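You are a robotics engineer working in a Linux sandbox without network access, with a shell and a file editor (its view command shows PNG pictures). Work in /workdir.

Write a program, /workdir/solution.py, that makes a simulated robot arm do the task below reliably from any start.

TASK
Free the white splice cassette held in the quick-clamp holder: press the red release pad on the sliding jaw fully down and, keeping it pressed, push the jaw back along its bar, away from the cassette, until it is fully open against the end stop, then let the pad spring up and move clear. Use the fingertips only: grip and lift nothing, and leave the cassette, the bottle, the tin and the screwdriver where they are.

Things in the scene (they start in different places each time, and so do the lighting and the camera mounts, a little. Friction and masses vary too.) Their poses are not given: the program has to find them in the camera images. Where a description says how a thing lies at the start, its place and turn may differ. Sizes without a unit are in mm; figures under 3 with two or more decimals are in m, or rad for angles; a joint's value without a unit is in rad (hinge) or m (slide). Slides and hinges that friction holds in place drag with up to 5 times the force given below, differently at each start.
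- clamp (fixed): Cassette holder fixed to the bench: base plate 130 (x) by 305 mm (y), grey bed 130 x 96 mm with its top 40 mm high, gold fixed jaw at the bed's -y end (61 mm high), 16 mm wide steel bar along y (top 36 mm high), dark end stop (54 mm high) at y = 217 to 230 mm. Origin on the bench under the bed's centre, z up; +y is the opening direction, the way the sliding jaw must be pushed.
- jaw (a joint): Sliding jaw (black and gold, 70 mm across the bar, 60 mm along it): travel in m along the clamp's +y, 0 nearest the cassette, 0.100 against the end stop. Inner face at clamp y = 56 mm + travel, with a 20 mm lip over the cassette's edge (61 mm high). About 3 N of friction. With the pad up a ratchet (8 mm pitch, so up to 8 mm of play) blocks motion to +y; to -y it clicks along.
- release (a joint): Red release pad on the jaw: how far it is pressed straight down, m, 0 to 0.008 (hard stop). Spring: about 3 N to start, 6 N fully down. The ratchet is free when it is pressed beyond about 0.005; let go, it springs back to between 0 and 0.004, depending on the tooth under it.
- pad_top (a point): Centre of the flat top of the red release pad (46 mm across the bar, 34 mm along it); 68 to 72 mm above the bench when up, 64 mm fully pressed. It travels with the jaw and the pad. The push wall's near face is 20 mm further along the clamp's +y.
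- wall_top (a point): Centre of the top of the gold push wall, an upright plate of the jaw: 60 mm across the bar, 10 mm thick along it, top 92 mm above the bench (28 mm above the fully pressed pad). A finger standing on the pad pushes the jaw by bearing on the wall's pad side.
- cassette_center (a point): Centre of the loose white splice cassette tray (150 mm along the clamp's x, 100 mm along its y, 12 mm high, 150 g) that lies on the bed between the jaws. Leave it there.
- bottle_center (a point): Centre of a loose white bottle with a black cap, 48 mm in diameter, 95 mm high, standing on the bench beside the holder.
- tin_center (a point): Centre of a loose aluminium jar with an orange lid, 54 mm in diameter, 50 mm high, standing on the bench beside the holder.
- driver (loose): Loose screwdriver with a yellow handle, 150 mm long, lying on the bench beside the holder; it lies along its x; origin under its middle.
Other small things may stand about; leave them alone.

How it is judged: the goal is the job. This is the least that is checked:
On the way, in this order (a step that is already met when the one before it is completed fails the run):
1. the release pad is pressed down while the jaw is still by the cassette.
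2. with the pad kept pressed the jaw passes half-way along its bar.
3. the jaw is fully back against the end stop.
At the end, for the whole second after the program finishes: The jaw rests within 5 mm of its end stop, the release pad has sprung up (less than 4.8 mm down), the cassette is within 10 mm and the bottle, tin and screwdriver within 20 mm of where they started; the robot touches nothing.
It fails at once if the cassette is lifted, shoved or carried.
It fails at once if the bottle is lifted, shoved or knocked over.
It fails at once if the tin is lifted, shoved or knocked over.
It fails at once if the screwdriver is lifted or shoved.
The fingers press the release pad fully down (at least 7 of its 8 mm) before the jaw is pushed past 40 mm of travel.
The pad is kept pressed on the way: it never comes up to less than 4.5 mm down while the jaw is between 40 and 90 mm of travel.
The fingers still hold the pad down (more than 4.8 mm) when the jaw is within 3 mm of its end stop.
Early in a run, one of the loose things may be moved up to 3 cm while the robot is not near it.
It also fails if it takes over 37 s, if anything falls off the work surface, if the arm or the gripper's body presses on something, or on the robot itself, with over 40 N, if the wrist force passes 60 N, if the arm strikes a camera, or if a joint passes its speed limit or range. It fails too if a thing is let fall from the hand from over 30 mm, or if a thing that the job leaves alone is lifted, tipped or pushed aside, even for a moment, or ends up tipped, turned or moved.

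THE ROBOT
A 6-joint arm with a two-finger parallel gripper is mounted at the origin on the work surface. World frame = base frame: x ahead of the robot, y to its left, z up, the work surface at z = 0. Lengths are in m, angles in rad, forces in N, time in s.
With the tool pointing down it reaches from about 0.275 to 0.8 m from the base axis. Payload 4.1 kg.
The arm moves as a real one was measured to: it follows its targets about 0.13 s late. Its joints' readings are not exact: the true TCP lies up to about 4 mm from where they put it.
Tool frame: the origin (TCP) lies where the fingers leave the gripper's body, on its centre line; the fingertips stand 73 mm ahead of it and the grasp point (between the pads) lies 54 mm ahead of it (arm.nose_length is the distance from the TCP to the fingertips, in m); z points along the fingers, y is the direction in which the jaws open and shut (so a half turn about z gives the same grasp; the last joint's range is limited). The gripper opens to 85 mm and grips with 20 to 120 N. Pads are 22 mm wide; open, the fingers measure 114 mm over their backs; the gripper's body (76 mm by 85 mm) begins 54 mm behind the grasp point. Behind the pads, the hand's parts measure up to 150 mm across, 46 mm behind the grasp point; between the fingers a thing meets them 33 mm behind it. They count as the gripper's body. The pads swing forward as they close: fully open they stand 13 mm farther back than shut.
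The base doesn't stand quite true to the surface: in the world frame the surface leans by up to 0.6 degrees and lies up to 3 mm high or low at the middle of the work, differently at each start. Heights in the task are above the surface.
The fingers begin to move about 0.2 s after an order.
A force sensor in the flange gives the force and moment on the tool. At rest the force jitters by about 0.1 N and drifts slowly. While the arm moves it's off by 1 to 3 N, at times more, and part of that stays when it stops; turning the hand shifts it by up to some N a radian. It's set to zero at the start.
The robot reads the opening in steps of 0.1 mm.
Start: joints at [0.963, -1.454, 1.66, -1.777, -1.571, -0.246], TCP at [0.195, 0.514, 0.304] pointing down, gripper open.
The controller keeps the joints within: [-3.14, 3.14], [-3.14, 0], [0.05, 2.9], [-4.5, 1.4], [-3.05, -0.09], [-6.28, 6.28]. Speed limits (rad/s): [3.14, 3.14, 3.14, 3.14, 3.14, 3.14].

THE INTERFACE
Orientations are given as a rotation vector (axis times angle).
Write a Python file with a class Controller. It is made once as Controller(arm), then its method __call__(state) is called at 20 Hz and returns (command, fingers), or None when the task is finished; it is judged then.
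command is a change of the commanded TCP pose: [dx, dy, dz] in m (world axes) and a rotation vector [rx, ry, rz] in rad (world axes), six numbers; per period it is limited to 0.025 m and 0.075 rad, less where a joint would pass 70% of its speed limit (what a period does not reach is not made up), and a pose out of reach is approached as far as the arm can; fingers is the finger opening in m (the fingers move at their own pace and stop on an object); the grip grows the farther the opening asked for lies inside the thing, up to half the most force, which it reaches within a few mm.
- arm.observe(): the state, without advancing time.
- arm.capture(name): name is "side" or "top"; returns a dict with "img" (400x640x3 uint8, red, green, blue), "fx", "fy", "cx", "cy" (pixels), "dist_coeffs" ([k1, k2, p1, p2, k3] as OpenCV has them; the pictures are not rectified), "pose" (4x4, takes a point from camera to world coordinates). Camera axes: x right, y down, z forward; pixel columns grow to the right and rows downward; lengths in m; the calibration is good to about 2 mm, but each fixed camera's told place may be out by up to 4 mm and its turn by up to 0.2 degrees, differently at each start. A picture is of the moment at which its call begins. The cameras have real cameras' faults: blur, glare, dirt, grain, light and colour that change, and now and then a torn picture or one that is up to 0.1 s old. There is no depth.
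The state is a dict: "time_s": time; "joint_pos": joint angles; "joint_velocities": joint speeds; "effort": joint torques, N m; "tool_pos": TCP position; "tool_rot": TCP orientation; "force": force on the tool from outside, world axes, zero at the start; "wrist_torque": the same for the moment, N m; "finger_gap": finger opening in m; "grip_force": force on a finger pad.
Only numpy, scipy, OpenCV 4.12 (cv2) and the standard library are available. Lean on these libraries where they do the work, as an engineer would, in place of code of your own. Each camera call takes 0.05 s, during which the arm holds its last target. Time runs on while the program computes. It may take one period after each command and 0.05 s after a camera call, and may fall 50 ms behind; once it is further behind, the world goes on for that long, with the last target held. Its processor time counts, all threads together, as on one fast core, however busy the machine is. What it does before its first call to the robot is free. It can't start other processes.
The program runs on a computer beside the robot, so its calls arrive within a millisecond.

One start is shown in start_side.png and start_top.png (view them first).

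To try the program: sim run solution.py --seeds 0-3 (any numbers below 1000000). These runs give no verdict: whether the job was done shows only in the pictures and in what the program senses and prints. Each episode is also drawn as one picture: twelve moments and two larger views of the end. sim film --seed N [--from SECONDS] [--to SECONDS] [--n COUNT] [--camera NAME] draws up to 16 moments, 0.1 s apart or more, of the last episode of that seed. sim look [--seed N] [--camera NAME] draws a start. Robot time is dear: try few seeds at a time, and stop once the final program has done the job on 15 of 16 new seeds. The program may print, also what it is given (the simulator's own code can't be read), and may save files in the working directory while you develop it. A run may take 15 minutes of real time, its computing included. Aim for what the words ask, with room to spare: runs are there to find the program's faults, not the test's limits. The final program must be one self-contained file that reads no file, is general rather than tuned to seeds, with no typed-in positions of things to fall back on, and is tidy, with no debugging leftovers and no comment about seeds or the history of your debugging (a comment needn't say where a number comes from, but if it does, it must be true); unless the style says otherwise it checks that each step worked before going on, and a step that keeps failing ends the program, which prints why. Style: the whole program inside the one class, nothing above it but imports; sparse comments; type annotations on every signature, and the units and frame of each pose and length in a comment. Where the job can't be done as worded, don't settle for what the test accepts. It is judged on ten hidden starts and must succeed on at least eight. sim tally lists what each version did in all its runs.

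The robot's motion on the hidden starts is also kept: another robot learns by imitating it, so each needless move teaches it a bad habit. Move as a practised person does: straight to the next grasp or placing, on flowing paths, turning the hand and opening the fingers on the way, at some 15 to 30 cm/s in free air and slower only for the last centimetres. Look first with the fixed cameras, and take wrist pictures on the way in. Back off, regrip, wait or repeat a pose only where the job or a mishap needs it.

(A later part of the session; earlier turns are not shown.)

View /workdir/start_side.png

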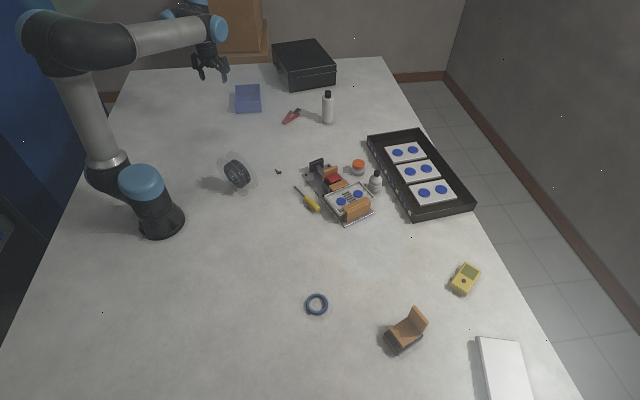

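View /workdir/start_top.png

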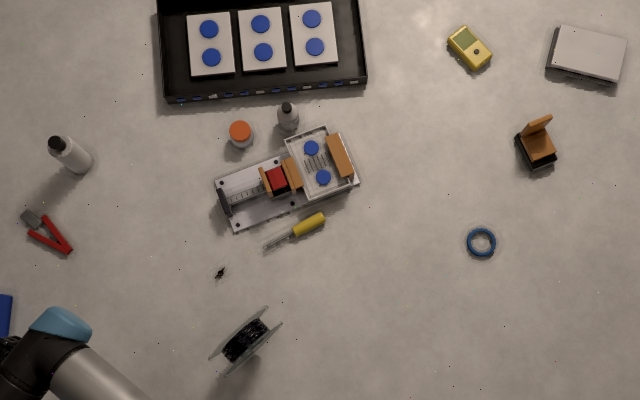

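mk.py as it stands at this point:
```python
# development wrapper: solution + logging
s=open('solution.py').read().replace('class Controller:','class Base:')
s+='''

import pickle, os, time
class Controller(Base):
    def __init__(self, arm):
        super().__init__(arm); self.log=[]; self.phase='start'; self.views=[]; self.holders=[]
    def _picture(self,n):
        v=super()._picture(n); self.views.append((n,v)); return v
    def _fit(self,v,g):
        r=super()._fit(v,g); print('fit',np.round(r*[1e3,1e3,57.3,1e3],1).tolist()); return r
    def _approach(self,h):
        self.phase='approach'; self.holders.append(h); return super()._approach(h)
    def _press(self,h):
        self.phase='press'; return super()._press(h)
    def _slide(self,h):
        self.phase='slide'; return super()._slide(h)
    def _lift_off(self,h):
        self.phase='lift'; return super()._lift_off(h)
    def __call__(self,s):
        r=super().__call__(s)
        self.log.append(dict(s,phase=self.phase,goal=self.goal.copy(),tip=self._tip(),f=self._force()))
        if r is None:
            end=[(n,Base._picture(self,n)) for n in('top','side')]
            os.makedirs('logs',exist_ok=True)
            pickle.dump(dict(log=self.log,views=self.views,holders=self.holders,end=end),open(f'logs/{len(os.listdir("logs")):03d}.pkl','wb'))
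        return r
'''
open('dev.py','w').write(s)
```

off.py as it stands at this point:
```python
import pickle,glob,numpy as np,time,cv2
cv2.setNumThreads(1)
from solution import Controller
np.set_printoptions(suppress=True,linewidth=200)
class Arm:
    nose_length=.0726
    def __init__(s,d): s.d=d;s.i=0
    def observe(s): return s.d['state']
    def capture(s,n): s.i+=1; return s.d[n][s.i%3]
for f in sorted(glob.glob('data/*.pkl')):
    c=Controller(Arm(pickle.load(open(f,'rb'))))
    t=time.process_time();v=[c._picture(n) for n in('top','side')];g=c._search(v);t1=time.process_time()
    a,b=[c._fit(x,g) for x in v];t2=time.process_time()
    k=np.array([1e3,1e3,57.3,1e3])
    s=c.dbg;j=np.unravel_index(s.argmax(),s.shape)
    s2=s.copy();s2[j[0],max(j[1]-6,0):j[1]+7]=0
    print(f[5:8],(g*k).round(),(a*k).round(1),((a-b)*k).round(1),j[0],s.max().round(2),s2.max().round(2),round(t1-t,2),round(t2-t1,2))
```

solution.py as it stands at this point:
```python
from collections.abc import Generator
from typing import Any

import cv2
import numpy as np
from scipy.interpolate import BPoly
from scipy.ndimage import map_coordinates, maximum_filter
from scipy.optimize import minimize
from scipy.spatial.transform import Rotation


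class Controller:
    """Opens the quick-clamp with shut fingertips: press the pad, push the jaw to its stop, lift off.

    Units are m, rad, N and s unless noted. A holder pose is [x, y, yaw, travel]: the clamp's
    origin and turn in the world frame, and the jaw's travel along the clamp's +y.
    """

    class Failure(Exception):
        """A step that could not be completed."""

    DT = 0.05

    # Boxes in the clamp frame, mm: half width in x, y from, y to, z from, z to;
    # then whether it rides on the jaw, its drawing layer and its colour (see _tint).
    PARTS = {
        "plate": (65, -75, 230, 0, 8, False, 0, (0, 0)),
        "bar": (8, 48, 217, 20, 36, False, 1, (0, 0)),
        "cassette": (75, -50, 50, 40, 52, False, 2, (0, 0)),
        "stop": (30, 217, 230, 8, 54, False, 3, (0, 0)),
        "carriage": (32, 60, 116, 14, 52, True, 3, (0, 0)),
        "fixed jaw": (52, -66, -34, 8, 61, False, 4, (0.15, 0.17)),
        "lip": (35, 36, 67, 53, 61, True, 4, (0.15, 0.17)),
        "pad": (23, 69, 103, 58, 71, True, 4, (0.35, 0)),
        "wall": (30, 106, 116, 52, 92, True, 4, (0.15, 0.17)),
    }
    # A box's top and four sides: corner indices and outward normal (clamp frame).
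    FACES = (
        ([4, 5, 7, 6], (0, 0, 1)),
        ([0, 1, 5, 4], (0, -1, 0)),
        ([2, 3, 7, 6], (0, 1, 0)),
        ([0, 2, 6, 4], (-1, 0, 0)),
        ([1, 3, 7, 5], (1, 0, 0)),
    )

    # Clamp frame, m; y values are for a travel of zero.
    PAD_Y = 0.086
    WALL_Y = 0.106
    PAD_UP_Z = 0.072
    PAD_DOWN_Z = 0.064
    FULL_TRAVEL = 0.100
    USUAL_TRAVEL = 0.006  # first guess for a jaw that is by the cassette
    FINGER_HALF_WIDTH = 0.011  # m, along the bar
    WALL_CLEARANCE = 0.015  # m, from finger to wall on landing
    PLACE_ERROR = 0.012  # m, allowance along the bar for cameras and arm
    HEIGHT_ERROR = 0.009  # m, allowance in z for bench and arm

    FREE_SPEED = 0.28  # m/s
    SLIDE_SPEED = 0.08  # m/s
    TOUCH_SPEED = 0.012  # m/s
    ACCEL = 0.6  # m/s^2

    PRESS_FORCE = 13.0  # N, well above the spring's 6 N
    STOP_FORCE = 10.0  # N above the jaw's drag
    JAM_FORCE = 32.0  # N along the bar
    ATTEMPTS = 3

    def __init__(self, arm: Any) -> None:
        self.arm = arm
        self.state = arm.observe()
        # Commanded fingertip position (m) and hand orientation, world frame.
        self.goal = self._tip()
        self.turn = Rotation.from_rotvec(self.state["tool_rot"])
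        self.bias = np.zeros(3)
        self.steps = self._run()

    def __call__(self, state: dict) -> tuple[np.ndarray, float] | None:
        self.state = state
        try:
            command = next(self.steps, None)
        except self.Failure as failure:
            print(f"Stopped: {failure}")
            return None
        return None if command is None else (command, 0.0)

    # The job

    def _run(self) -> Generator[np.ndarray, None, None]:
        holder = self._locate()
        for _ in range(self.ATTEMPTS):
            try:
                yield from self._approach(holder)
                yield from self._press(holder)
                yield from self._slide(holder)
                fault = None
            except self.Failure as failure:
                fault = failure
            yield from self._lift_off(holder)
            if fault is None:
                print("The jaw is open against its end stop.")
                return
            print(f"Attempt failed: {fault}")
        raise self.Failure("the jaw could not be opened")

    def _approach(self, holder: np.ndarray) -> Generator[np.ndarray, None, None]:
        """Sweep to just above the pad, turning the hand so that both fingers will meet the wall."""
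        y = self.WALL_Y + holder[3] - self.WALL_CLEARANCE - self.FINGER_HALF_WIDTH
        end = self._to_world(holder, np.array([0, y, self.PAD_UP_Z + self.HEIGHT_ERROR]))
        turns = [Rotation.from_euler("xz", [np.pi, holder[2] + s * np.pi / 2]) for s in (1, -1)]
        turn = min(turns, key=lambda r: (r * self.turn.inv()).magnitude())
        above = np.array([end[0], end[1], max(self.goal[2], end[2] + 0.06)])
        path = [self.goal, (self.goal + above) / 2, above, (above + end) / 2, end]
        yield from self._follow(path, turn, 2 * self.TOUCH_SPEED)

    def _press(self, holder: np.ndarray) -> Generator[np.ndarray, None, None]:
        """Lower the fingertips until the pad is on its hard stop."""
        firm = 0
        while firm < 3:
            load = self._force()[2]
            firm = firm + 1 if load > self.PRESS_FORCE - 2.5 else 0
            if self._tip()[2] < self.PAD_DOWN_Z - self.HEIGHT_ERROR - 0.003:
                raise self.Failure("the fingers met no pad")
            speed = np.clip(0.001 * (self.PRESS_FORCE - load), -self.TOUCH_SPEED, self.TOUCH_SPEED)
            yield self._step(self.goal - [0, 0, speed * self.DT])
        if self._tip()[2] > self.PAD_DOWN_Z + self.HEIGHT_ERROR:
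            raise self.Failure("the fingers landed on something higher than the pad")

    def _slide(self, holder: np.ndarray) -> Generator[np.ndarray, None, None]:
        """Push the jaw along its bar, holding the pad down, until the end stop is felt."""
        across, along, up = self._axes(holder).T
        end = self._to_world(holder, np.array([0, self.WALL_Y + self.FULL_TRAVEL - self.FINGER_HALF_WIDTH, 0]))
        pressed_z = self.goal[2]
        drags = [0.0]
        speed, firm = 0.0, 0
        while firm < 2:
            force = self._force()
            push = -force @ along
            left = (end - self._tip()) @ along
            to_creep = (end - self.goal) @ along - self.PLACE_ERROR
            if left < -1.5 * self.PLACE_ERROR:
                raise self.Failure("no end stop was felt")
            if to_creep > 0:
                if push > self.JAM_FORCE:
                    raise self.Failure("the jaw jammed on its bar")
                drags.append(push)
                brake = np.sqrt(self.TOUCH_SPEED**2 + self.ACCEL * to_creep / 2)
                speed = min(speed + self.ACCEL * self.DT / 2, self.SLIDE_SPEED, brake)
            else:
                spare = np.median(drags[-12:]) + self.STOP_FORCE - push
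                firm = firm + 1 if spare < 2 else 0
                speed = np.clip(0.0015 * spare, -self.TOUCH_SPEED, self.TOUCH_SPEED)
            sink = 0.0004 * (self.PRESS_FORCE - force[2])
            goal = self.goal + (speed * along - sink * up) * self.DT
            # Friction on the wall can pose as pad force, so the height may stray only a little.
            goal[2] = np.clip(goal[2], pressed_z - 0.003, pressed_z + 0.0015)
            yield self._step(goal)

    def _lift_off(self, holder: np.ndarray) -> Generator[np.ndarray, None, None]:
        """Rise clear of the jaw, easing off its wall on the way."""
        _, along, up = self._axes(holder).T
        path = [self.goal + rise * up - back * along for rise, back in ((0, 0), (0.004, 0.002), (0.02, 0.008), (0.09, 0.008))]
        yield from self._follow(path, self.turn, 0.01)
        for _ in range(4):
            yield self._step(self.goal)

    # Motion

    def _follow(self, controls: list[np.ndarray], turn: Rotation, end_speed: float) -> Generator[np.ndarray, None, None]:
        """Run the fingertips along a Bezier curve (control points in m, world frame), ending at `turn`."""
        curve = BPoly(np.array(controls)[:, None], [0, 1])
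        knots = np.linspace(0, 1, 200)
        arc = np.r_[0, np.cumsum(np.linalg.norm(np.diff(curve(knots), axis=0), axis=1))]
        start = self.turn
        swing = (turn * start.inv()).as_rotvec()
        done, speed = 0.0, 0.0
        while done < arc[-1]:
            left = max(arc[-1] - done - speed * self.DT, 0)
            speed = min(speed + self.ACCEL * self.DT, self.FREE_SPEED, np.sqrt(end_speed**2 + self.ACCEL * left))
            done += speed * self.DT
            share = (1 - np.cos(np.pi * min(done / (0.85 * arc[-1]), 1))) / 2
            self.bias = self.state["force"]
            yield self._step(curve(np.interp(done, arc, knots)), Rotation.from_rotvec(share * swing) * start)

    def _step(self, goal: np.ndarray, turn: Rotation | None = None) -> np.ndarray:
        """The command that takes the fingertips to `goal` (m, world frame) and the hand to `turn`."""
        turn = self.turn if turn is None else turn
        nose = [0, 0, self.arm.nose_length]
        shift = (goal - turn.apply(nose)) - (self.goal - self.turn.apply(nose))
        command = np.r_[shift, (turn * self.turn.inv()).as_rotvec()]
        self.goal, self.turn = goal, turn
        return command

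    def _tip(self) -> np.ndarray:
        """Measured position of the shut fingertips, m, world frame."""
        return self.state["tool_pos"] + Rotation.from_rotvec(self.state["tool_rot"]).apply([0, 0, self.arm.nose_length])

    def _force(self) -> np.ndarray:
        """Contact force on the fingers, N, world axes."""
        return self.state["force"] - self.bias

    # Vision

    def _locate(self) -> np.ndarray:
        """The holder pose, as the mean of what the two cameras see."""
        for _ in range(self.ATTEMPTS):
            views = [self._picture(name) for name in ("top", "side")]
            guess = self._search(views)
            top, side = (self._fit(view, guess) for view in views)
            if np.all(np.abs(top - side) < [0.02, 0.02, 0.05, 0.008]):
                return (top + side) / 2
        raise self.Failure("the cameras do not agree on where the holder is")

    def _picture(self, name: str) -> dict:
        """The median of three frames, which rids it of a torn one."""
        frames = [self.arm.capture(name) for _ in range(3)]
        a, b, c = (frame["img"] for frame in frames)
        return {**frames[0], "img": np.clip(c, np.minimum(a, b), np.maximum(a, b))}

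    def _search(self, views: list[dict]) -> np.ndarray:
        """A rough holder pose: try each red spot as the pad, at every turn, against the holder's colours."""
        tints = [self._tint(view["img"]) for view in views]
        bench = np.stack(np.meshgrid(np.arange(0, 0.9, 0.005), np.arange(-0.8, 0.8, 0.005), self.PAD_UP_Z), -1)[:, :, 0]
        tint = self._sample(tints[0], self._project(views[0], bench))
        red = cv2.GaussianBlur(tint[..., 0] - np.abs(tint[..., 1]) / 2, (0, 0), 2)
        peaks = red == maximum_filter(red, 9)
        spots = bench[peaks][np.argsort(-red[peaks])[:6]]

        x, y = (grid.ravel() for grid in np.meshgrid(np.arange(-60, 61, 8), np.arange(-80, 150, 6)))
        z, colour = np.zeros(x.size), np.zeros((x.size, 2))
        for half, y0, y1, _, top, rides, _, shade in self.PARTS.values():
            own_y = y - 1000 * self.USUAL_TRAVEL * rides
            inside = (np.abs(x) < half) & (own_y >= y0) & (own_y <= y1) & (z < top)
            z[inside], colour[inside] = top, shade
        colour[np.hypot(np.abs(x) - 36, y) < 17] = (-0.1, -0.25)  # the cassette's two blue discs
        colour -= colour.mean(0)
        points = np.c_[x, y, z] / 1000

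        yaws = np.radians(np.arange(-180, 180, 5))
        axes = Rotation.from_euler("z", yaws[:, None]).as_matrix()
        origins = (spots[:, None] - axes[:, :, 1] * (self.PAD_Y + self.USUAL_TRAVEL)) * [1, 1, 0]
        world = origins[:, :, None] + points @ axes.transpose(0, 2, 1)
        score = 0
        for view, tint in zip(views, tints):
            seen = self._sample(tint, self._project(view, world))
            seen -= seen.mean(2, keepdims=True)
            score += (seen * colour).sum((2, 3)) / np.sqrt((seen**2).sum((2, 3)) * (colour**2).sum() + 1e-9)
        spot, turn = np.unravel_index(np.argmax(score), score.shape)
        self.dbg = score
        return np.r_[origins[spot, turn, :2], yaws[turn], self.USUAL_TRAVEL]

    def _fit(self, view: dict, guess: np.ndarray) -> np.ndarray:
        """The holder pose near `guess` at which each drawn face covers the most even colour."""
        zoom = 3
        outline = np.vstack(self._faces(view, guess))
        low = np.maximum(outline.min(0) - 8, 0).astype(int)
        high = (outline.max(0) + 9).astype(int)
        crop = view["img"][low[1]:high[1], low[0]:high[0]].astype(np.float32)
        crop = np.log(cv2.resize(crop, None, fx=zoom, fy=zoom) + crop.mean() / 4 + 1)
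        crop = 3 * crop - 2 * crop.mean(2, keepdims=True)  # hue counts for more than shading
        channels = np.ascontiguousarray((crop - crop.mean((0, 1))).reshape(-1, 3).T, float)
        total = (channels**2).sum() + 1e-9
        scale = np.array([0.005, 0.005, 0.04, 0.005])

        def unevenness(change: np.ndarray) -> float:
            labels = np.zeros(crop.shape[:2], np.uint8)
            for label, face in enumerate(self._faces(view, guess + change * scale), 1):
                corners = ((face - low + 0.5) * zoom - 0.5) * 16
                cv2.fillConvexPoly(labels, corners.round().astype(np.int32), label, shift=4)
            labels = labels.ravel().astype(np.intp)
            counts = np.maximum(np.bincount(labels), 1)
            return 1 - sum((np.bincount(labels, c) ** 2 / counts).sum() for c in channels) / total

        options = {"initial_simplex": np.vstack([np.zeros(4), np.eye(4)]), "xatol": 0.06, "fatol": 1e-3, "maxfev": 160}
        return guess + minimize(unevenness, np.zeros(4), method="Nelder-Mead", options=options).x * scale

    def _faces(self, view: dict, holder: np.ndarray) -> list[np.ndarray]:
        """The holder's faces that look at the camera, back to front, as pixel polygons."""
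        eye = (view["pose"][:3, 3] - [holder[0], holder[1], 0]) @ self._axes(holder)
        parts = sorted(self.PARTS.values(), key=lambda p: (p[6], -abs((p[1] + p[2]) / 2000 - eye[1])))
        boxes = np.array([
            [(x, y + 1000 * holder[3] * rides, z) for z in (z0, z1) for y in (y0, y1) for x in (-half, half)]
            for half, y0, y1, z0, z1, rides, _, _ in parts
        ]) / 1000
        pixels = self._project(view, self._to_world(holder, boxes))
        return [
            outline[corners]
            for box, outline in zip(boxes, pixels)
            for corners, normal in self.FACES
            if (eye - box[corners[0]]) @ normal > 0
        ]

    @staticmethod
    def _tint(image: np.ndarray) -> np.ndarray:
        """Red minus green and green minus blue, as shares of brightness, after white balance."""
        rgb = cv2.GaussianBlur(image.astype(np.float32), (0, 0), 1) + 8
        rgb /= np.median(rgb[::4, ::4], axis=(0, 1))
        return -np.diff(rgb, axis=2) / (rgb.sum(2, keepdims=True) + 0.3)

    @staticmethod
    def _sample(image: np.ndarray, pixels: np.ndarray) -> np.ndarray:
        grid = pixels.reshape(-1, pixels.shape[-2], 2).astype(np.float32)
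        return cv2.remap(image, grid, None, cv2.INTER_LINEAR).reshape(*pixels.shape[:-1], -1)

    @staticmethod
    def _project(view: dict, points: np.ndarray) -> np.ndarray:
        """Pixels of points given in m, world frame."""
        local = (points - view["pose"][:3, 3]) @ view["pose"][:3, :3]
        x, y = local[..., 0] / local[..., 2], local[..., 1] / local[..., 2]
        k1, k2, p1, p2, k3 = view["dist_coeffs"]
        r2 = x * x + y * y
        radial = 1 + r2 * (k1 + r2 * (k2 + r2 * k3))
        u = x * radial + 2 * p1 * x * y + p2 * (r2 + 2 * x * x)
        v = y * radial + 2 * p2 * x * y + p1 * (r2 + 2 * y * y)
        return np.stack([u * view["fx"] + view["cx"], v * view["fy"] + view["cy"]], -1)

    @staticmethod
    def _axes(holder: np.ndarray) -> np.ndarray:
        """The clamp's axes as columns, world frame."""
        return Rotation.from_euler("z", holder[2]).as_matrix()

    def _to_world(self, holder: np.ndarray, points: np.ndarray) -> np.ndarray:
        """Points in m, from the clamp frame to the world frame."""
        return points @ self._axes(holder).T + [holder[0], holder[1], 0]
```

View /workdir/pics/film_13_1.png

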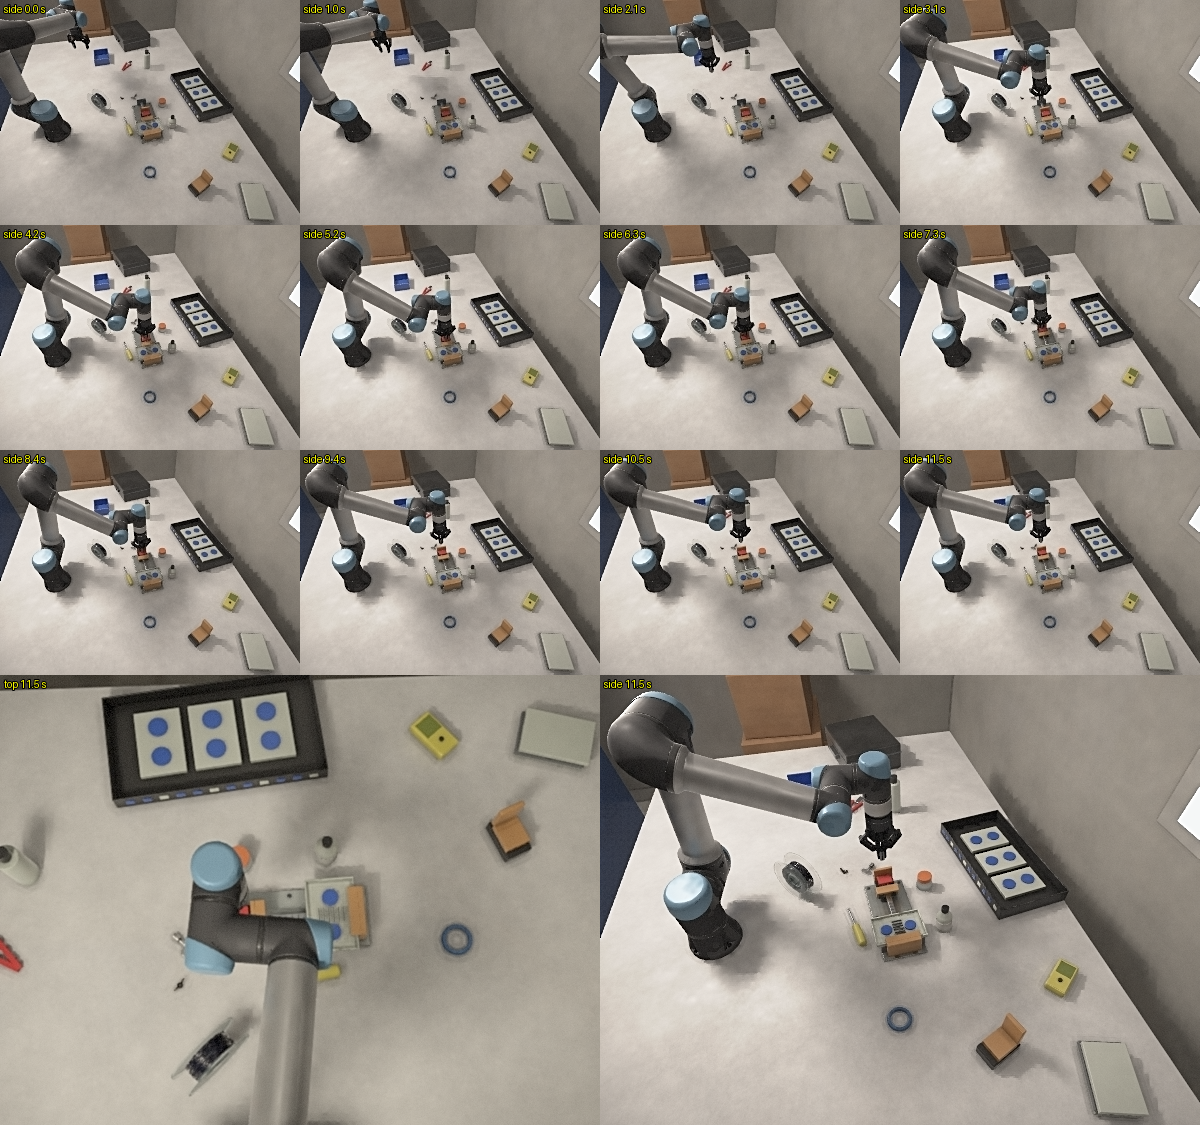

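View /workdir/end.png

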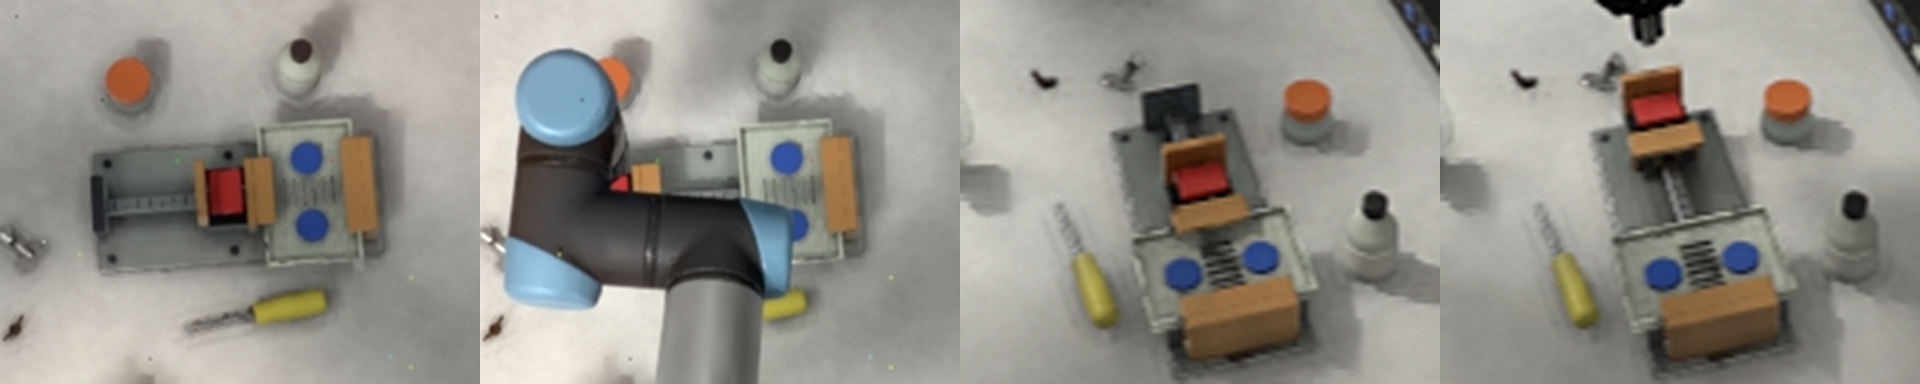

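```bash
cd /workdir; python3 - <<'E'
s=open('solution.py').read()
def rep(a,b):
    global s
    assert s.count(a)==1,a
    s=s.replace(a,b)
def between(a,b,new):
    global s
    i=s.index(a);j=s.index(b,i);s=s[:i]+new+s[j:]
rep("import Generator","import Callable, Iterator")
s=s.replace("Generator[np.ndarray, None, None]","Iterator[np.ndarray]")
rep("    DT = 0.05\n","    DT = 0.05  # s\n")
rep("WALL_CLEARANCE = 0.015","WALL_CLEARANCE = 0.017")
rep("    JAM_FORCE = 32.0  # N along the bar\n","    JAM_FORCE = 32.0  # N along the bar\n    BUMP_FORCE = 12.0  # N, in free air\n")
rep("    TOUCH_SPEED = 0.012  # m/s\n","    TOUCH_SPEED = 0.014  # m/s\n")
between("    def _run(","    def _slide(",'''    def _run(self) -> Iterator[np.ndarray]:
        holder, seen_from_side = self._locate()
        for _ in range(self.ATTEMPTS):
            fault = None
            try:
                yield from self._approach(holder)
                yield from self._press()
                yield from self._slide(holder)
            except self.Failure as failure:
                fault = str(failure)
            yield from self._lift_off(holder)
            holder[3] = self._see_travel(seen_from_side)
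            if fault is None and holder[3] < self.FULL_TRAVEL - 0.005:
                fault = "the jaw is seen short of its end stop"
            if fault is None:
                print(f"The jaw is open: end stop felt, travel seen as {1000 * holder[3]:.0f} mm.")
                return
            print(f"Attempt failed: {fault}.")
        raise self.Failure("the jaw could not be opened")

    def _approach(self, holder: np.ndarray) -> Iterator[np.ndarray]:
        """Sweep to just above the pad, turning the hand so that both fingers will meet the wall."""
        y = self.WALL_Y + holder[3] - self.WALL_CLEARANCE - self.FINGER_HALF_WIDTH
        end = self._to_world(holder, np.array([0, y, self.PAD_UP_Z + self.HEIGHT_ERROR]))
        turns = [Rotation.from_euler("xz", [np.pi, holder[2] + s * np.pi / 2]) for s in (1, -1)]
        turn = min(turns, key=lambda r: (r * self.turn.inv()).magnitude())
        above = np.array([end[0], end[1], max(self.goal[2], end[2] + 0.06)])
        path = [self.goal, (self.goal + above) / 2, above, (above + end) / 2, end]
        for command in self._follow(path, turn, self.TOUCH_SPEED):
            yield command
            if np.linalg.norm(self._force()) > self.BUMP_FORCE:
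                raise self.Failure("the hand met something on the way in")
            self.bias += 0.3 * self._force()

    def _press(self) -> Iterator[np.ndarray]:
        """Lower the fingertips until the pad is on its hard stop."""
        free_z = self._tip()[2]
        firm = 0
        while firm < 2:
            load = self._force()[2]
            firm = firm + 1 if load > self.PRESS_FORCE - 2 else 0
            if load < 2:
                free_z = self._tip()[2]
            if self._tip()[2] < self.PAD_DOWN_Z - self.HEIGHT_ERROR - 0.003:
                raise self.Failure("the fingers met no pad")
            speed = np.clip(0.001 * (self.PRESS_FORCE - load), 0, self.TOUCH_SPEED)
            yield self._step(self.goal - [0, 0, speed * self.DT])
        if free_z - self._tip()[2] < 0.002:
            raise self.Failure("what the fingers met did not give like the pad")

''')
between("    def _lift_off(","    # Motion",'''    def _lift_off(self, holder: np.ndarray) -> Iterator[np.ndarray]:
        """Rise clear of the jaw, easing off its wall on the way."""
        _, along, up = self._axes(holder).T
        offsets = ((0, 0), (0.002, 0.003), (0.02, 0.007), (0.09, 0.007))  # m: up, and back along the bar
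        path = [self.goal + rise * up - back * along for rise, back in offsets]
        yield from self._follow(path, self.turn, self.TOUCH_SPEED)
        if self._tip()[2] < self.PARTS["wall"][4] / 1000 + 0.02:
            raise self.Failure("the hand did not come clear of the jaw")

''')
rep("            self.bias = self.state[\"force\"]\n","")
between("    def _locate(","    def _picture(",'''    def _locate(self) -> tuple[np.ndarray, np.ndarray]:
        """The holder pose as the mean of both cameras, and as the side camera alone sees it."""
        for _ in range(self.ATTEMPTS):
            views = [self._picture(name) for name in ("top", "side")]
            guess = self._search(views)
            top, side = (self._fit(view, guess) for view in views)
            if np.all(np.abs(top - side) < [0.025, 0.025, 0.06, 0.01]):
                return (top + side) / 2, side
        raise self.Failure("the cameras do not agree on where the holder is")

    def _see_travel(self, holder: np.ndarray) -> float:
        """The jaw's travel in m, from the side camera, which the raised hand does not block."""
        travels = np.arange(-0.002, self.FULL_TRAVEL + 0.005, 0.001)
        unevenness = self._unevenness(self._picture("side"), np.r_[holder[:3], self.FULL_TRAVEL])
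        return float(min(travels, key=lambda travel: unevenness(np.r_[holder[:3], travel])))

''')
rep('''        score = 0
        for view, tint in zip(views, tints):
            seen = self._sample(tint, self._project(view, world))
            seen -= seen.mean(2, keepdims=True)
            score += (seen * colour).sum((2, 3)) / np.sqrt((seen**2).sum((2, 3)) * (colour**2).sum() + 1e-9)
''','''        score = np.zeros(world.shape[:2])
        for view, tint in zip(views, tints):
            seen = self._sample(tint, self._project(view, world))
            seen -= seen.mean(2, keepdims=True)
            score += ((seen * colour).sum(2) / np.sqrt((seen**2).sum(2) * (colour**2).sum(0) + 1e-9)).sum(2)
''')
between("    def _fit(","    def _faces(",'''    def _fit(self, view: dict, guess: np.ndarray) -> np.ndarray:
        """The holder pose near `guess` that best explains the picture."""
        unevenness = self._unevenness(view, guess)
        scale = np.array([0.006, 0.006, 0.05, 0.006])
        best = guess / scale
        for sign in (1, -1):
            simplex = best + sign * np.vstack([np.zeros(4), np.eye(4)])
            options = {"initial_simplex": simplex, "xatol": 0.06, "fatol": 1e-3, "maxfev": 120}
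            best = minimize(lambda u: unevenness(u * scale), best, method="Nelder-Mead", options=options).x
        return best * scale

    def _unevenness(self, view: dict, near: np.ndarray) -> Callable[[np.ndarray], float]:
        """A cost for holder poses around `near`: the colour variance left within the faces drawn at a pose."""
        zoom = 3
        outline = np.vstack(self._faces(view, near))
        low = np.maximum(outline.min(0) - 8, 0).astype(int)
        high = (outline.max(0) + 9).astype(int)
        crop = view["img"][low[1]:high[1], low[0]:high[0]].astype(np.float32)
        if crop.size == 0:
            raise self.Failure("the holder is out of a camera's view")
        crop = np.log(cv2.resize(crop, None, fx=zoom, fy=zoom) + crop.mean() / 4 + 1)
        crop = 3 * crop - 2 * crop.mean(2, keepdims=True)  # hue counts for more than shading
        channels = np.ascontiguousarray((crop - crop.mean((0, 1))).reshape(-1, 3).T, float)
        total = (channels**2).sum() + 1e-9

        def cost(holder: np.ndarray) -> float:
            labels = np.zeros(crop.shape[:2], np.uint8)
            for label, face in enumerate(self._faces(view, holder), 1):
                corners = ((face - low + 0.5) * zoom - 0.5) * 16
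                cv2.fillConvexPoly(labels, corners.round().astype(np.int32), label, shift=4)
            labels = labels.ravel().astype(np.intp)
            counts = np.maximum(np.bincount(labels), 1)
            return 1 - sum((np.bincount(labels, c) ** 2 / counts).sum() for c in channels) / total

        return cost

''')
open('solution.py','w').write(s)
m=open('mk.py').read().replace("def _press(self,h)","def _press(self)").replace("_press(h)","_press()")
open('mk.py','w').write(m)
E
OMP_NUM_THREADS=1 python3 off.py
cat > stress.py <<'E'
import pickle,glob,numpy as np,cv2
from multiprocessing import Pool
from solution import Controller as C
np.set_printoptions(suppress=True,linewidth=200);cv2.setNumThreads(1)
c=C.__new__(C);k=np.array([1e3,1e3,57.3,1e3])
def loc(v):
    g=c._search(v);a,b=[c._fit(x,g) for x in v];return a,b
def job(f):
    d=pickle.load(open(f,'rb'));rng=np.random.default_rng(int(f[5:8]));v=[d[n][0] for n in('top','side')]
    a,b=loc(v);h=(a+b)/2;out=[]
    pad=lambda h:c._to_world(h,np.array([0,.086+h[3],.07]))
    for i in range(5):
        w=[]
        for x in v:
            im=x['img'].astype(np.float32)*rng.uniform(.6,1.25)*rng.uniform(.88,1.12,3)
            u=c._project(x,pad(h))+rng.normal(0,15,2);Y,X=np.mgrid[:400,:640]
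            al=(rng.uniform(.2,.7)*np.exp(-((X-u[0])**2+(Y-u[1])**2)/2/rng.uniform(8,25)**2))[...,None]
            im=cv2.GaussianBlur(im*(1-al)+al*np.median(im)*rng.choice([.3,1.1]),(0,0),rng.uniform(.3,1.2))+rng.normal(0,5,im.shape)
            w.append(dict(x,img=np.clip(im,0,255).astype(np.uint8)))
        a,b=loc(w);g=(a+b)/2
        out.append((round(np.linalg.norm(pad(g)-pad(h))*1e3,1),round((g-h)[2]*57.3,1),bool(np.all(abs(a-b)<[.025,.025,.06,.01]))))
    return f,[(float(a),float(b),c) for a,b,c in out]
for r in Pool(4).map(job,sorted(glob.glob('data/*.pkl'))): print(*r)
E
OMP_NUM_THREADS=1 python3 stress.py
```

```text
000 [ 491. -124.  -15.    6.] [ 496.2 -110.9  -19.1   -0.7] [ 2.2  1.6  0.3 -0.8] 1 2.45 2.03 0.36 0.93
001 [ 535. -112.    0.    6.] [ 538.3 -110.9    2.1    3.1] [-3.9 12.9  0.   0.8] 0 2.87 2.04 0.21 0.78
002 [489. -91. -10.   6.] [490.8 -99.9  -9.6  13.3] [ 0.5 -0.2  1.8  3.8] 0 2.94 1.93 0.18 0.92
003 [522. -95. -35.   6.] [518.4 -98.1 -34.6   7. ] [-0.4 -2.5  0.3  1.8] 0 3.25 2.05 0.18 0.93
004 [ 541. -124.  -15.    6.] [ 545.4 -128.9  -14.7    9.2] [-0.9 -0.9  0.3 -1.2] 0 3.05 2.03 0.12 0.63
005 [464. -66. -10.   6.] [459.1 -62.1 -13.9   0.5] [-4.  -6.9  0.3  1.5] 0 3.12 2.12 0.13 0.64
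006 [580.  13.   0.   6.] [581.   17.1   1.2   1.1] [ 0.3 -3.3 -0.1 -0.5] 0 3.03 2.0 0.19 0.56
007 [559.  -9.  15.   6.] [561.2  -4.3  15.6   3.6] [ 0.5 -0.9 -0.  -0.2] 0 3.02 2.11 0.16 0.86
008 [526. -91.  20.   6.] [520.7 -86.8  17.4  -0.1] [2.9 5.2 0.1 1.6] 0 3.1 2.14 0.55 1.05
009 [ 546. -133.  -25.    6.] [ 545.3 -140.6  -24.    10.4] [-1.1 -4.9 -0.1 -0.6] 0 3.28 2.15 0.18 0.58
010 [485. -82.   0.   6.] [488.6 -78.3   0.1   0.9] [-5.7 -0.2  0.2  1.6] 0 2.89 1.94 0.25 0.79
011 [ 678. -140.   35.    6.] [ 680.4 -143.8   35.9   11.1] [ 9.9  2.1 -0.   0.1] 0 2.97 2.05 0.24 1.16
data/000.pkl [(1.2, -0.0, True), (0.2, 0.2, True), (0.1, 0.1, True), (0.6, 0.1, True), (0.6, 0.3, True)]
data/001.pkl [(0.9, -0.5, True), (0.5, -0.2, True), (0.9, -0.4, True), (0.4, -0.2, True), (0.7, -0.5, True)]
data/002.pkl [(0.2, -0.1, True), (0.9, -0.4, True), (1.1, 0.2, True), (0.3, -0.2, True), (0.3, -0.2, True)]
data/003.pkl [(0.5, 0.0, True), (1.0, 0.4, True), (0.7, 0.1, True), (0.7, 0.3, True), (1.4, 0.1, True)]
data/004.pkl [(1.2, 0.2, True), (0.3, -0.3, True), (1.3, -0.2, True), (1.0, 0.1, True), (0.4, 0.1, True)]
data/005.pkl [(0.1, -0.0, True), (0.9, 0.0, True), (0.2, 0.0, True), (0.4, 0.0, True), (0.2, -0.3, True)]
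data/006.pkl [(0.3, 0.0, True), (1.5, 0.3, True), (2.0, 0.8, True), (1.9, 0.6, True), (1.1, 0.4, True)]
data/007.pkl [(0.7, -0.1, True), (0.9, -0.0, True), (0.2, 0.0, True), (1.5, -0.2, True), (0.9, 0.0, True)]
data/008.pkl [(1.0, -0.2, True), (0.4, -0.3, True), (0.5, -0.1, True), (1.3, -0.1, True), (0.3, -0.3, True)]
data/009.pkl [(1.6, -0.2, True), (0.9, -0.0, True), (1.3, -0.1, True), (1.0, -0.2, True), (1.6, 0.2, True)]
data/010.pkl [(2.1, -1.6, True), (0.5, -0.2, True), (0.9, 0.0, True), (5.3, 4.2, False), (0.4, 0.0, True)]
data/011.pkl [(0.2, 0.3, True), (0.7, -0.2, True), (0.9, 0.1, True), (0.6, 0.0, True), (0.3, -0.1, True)]
```

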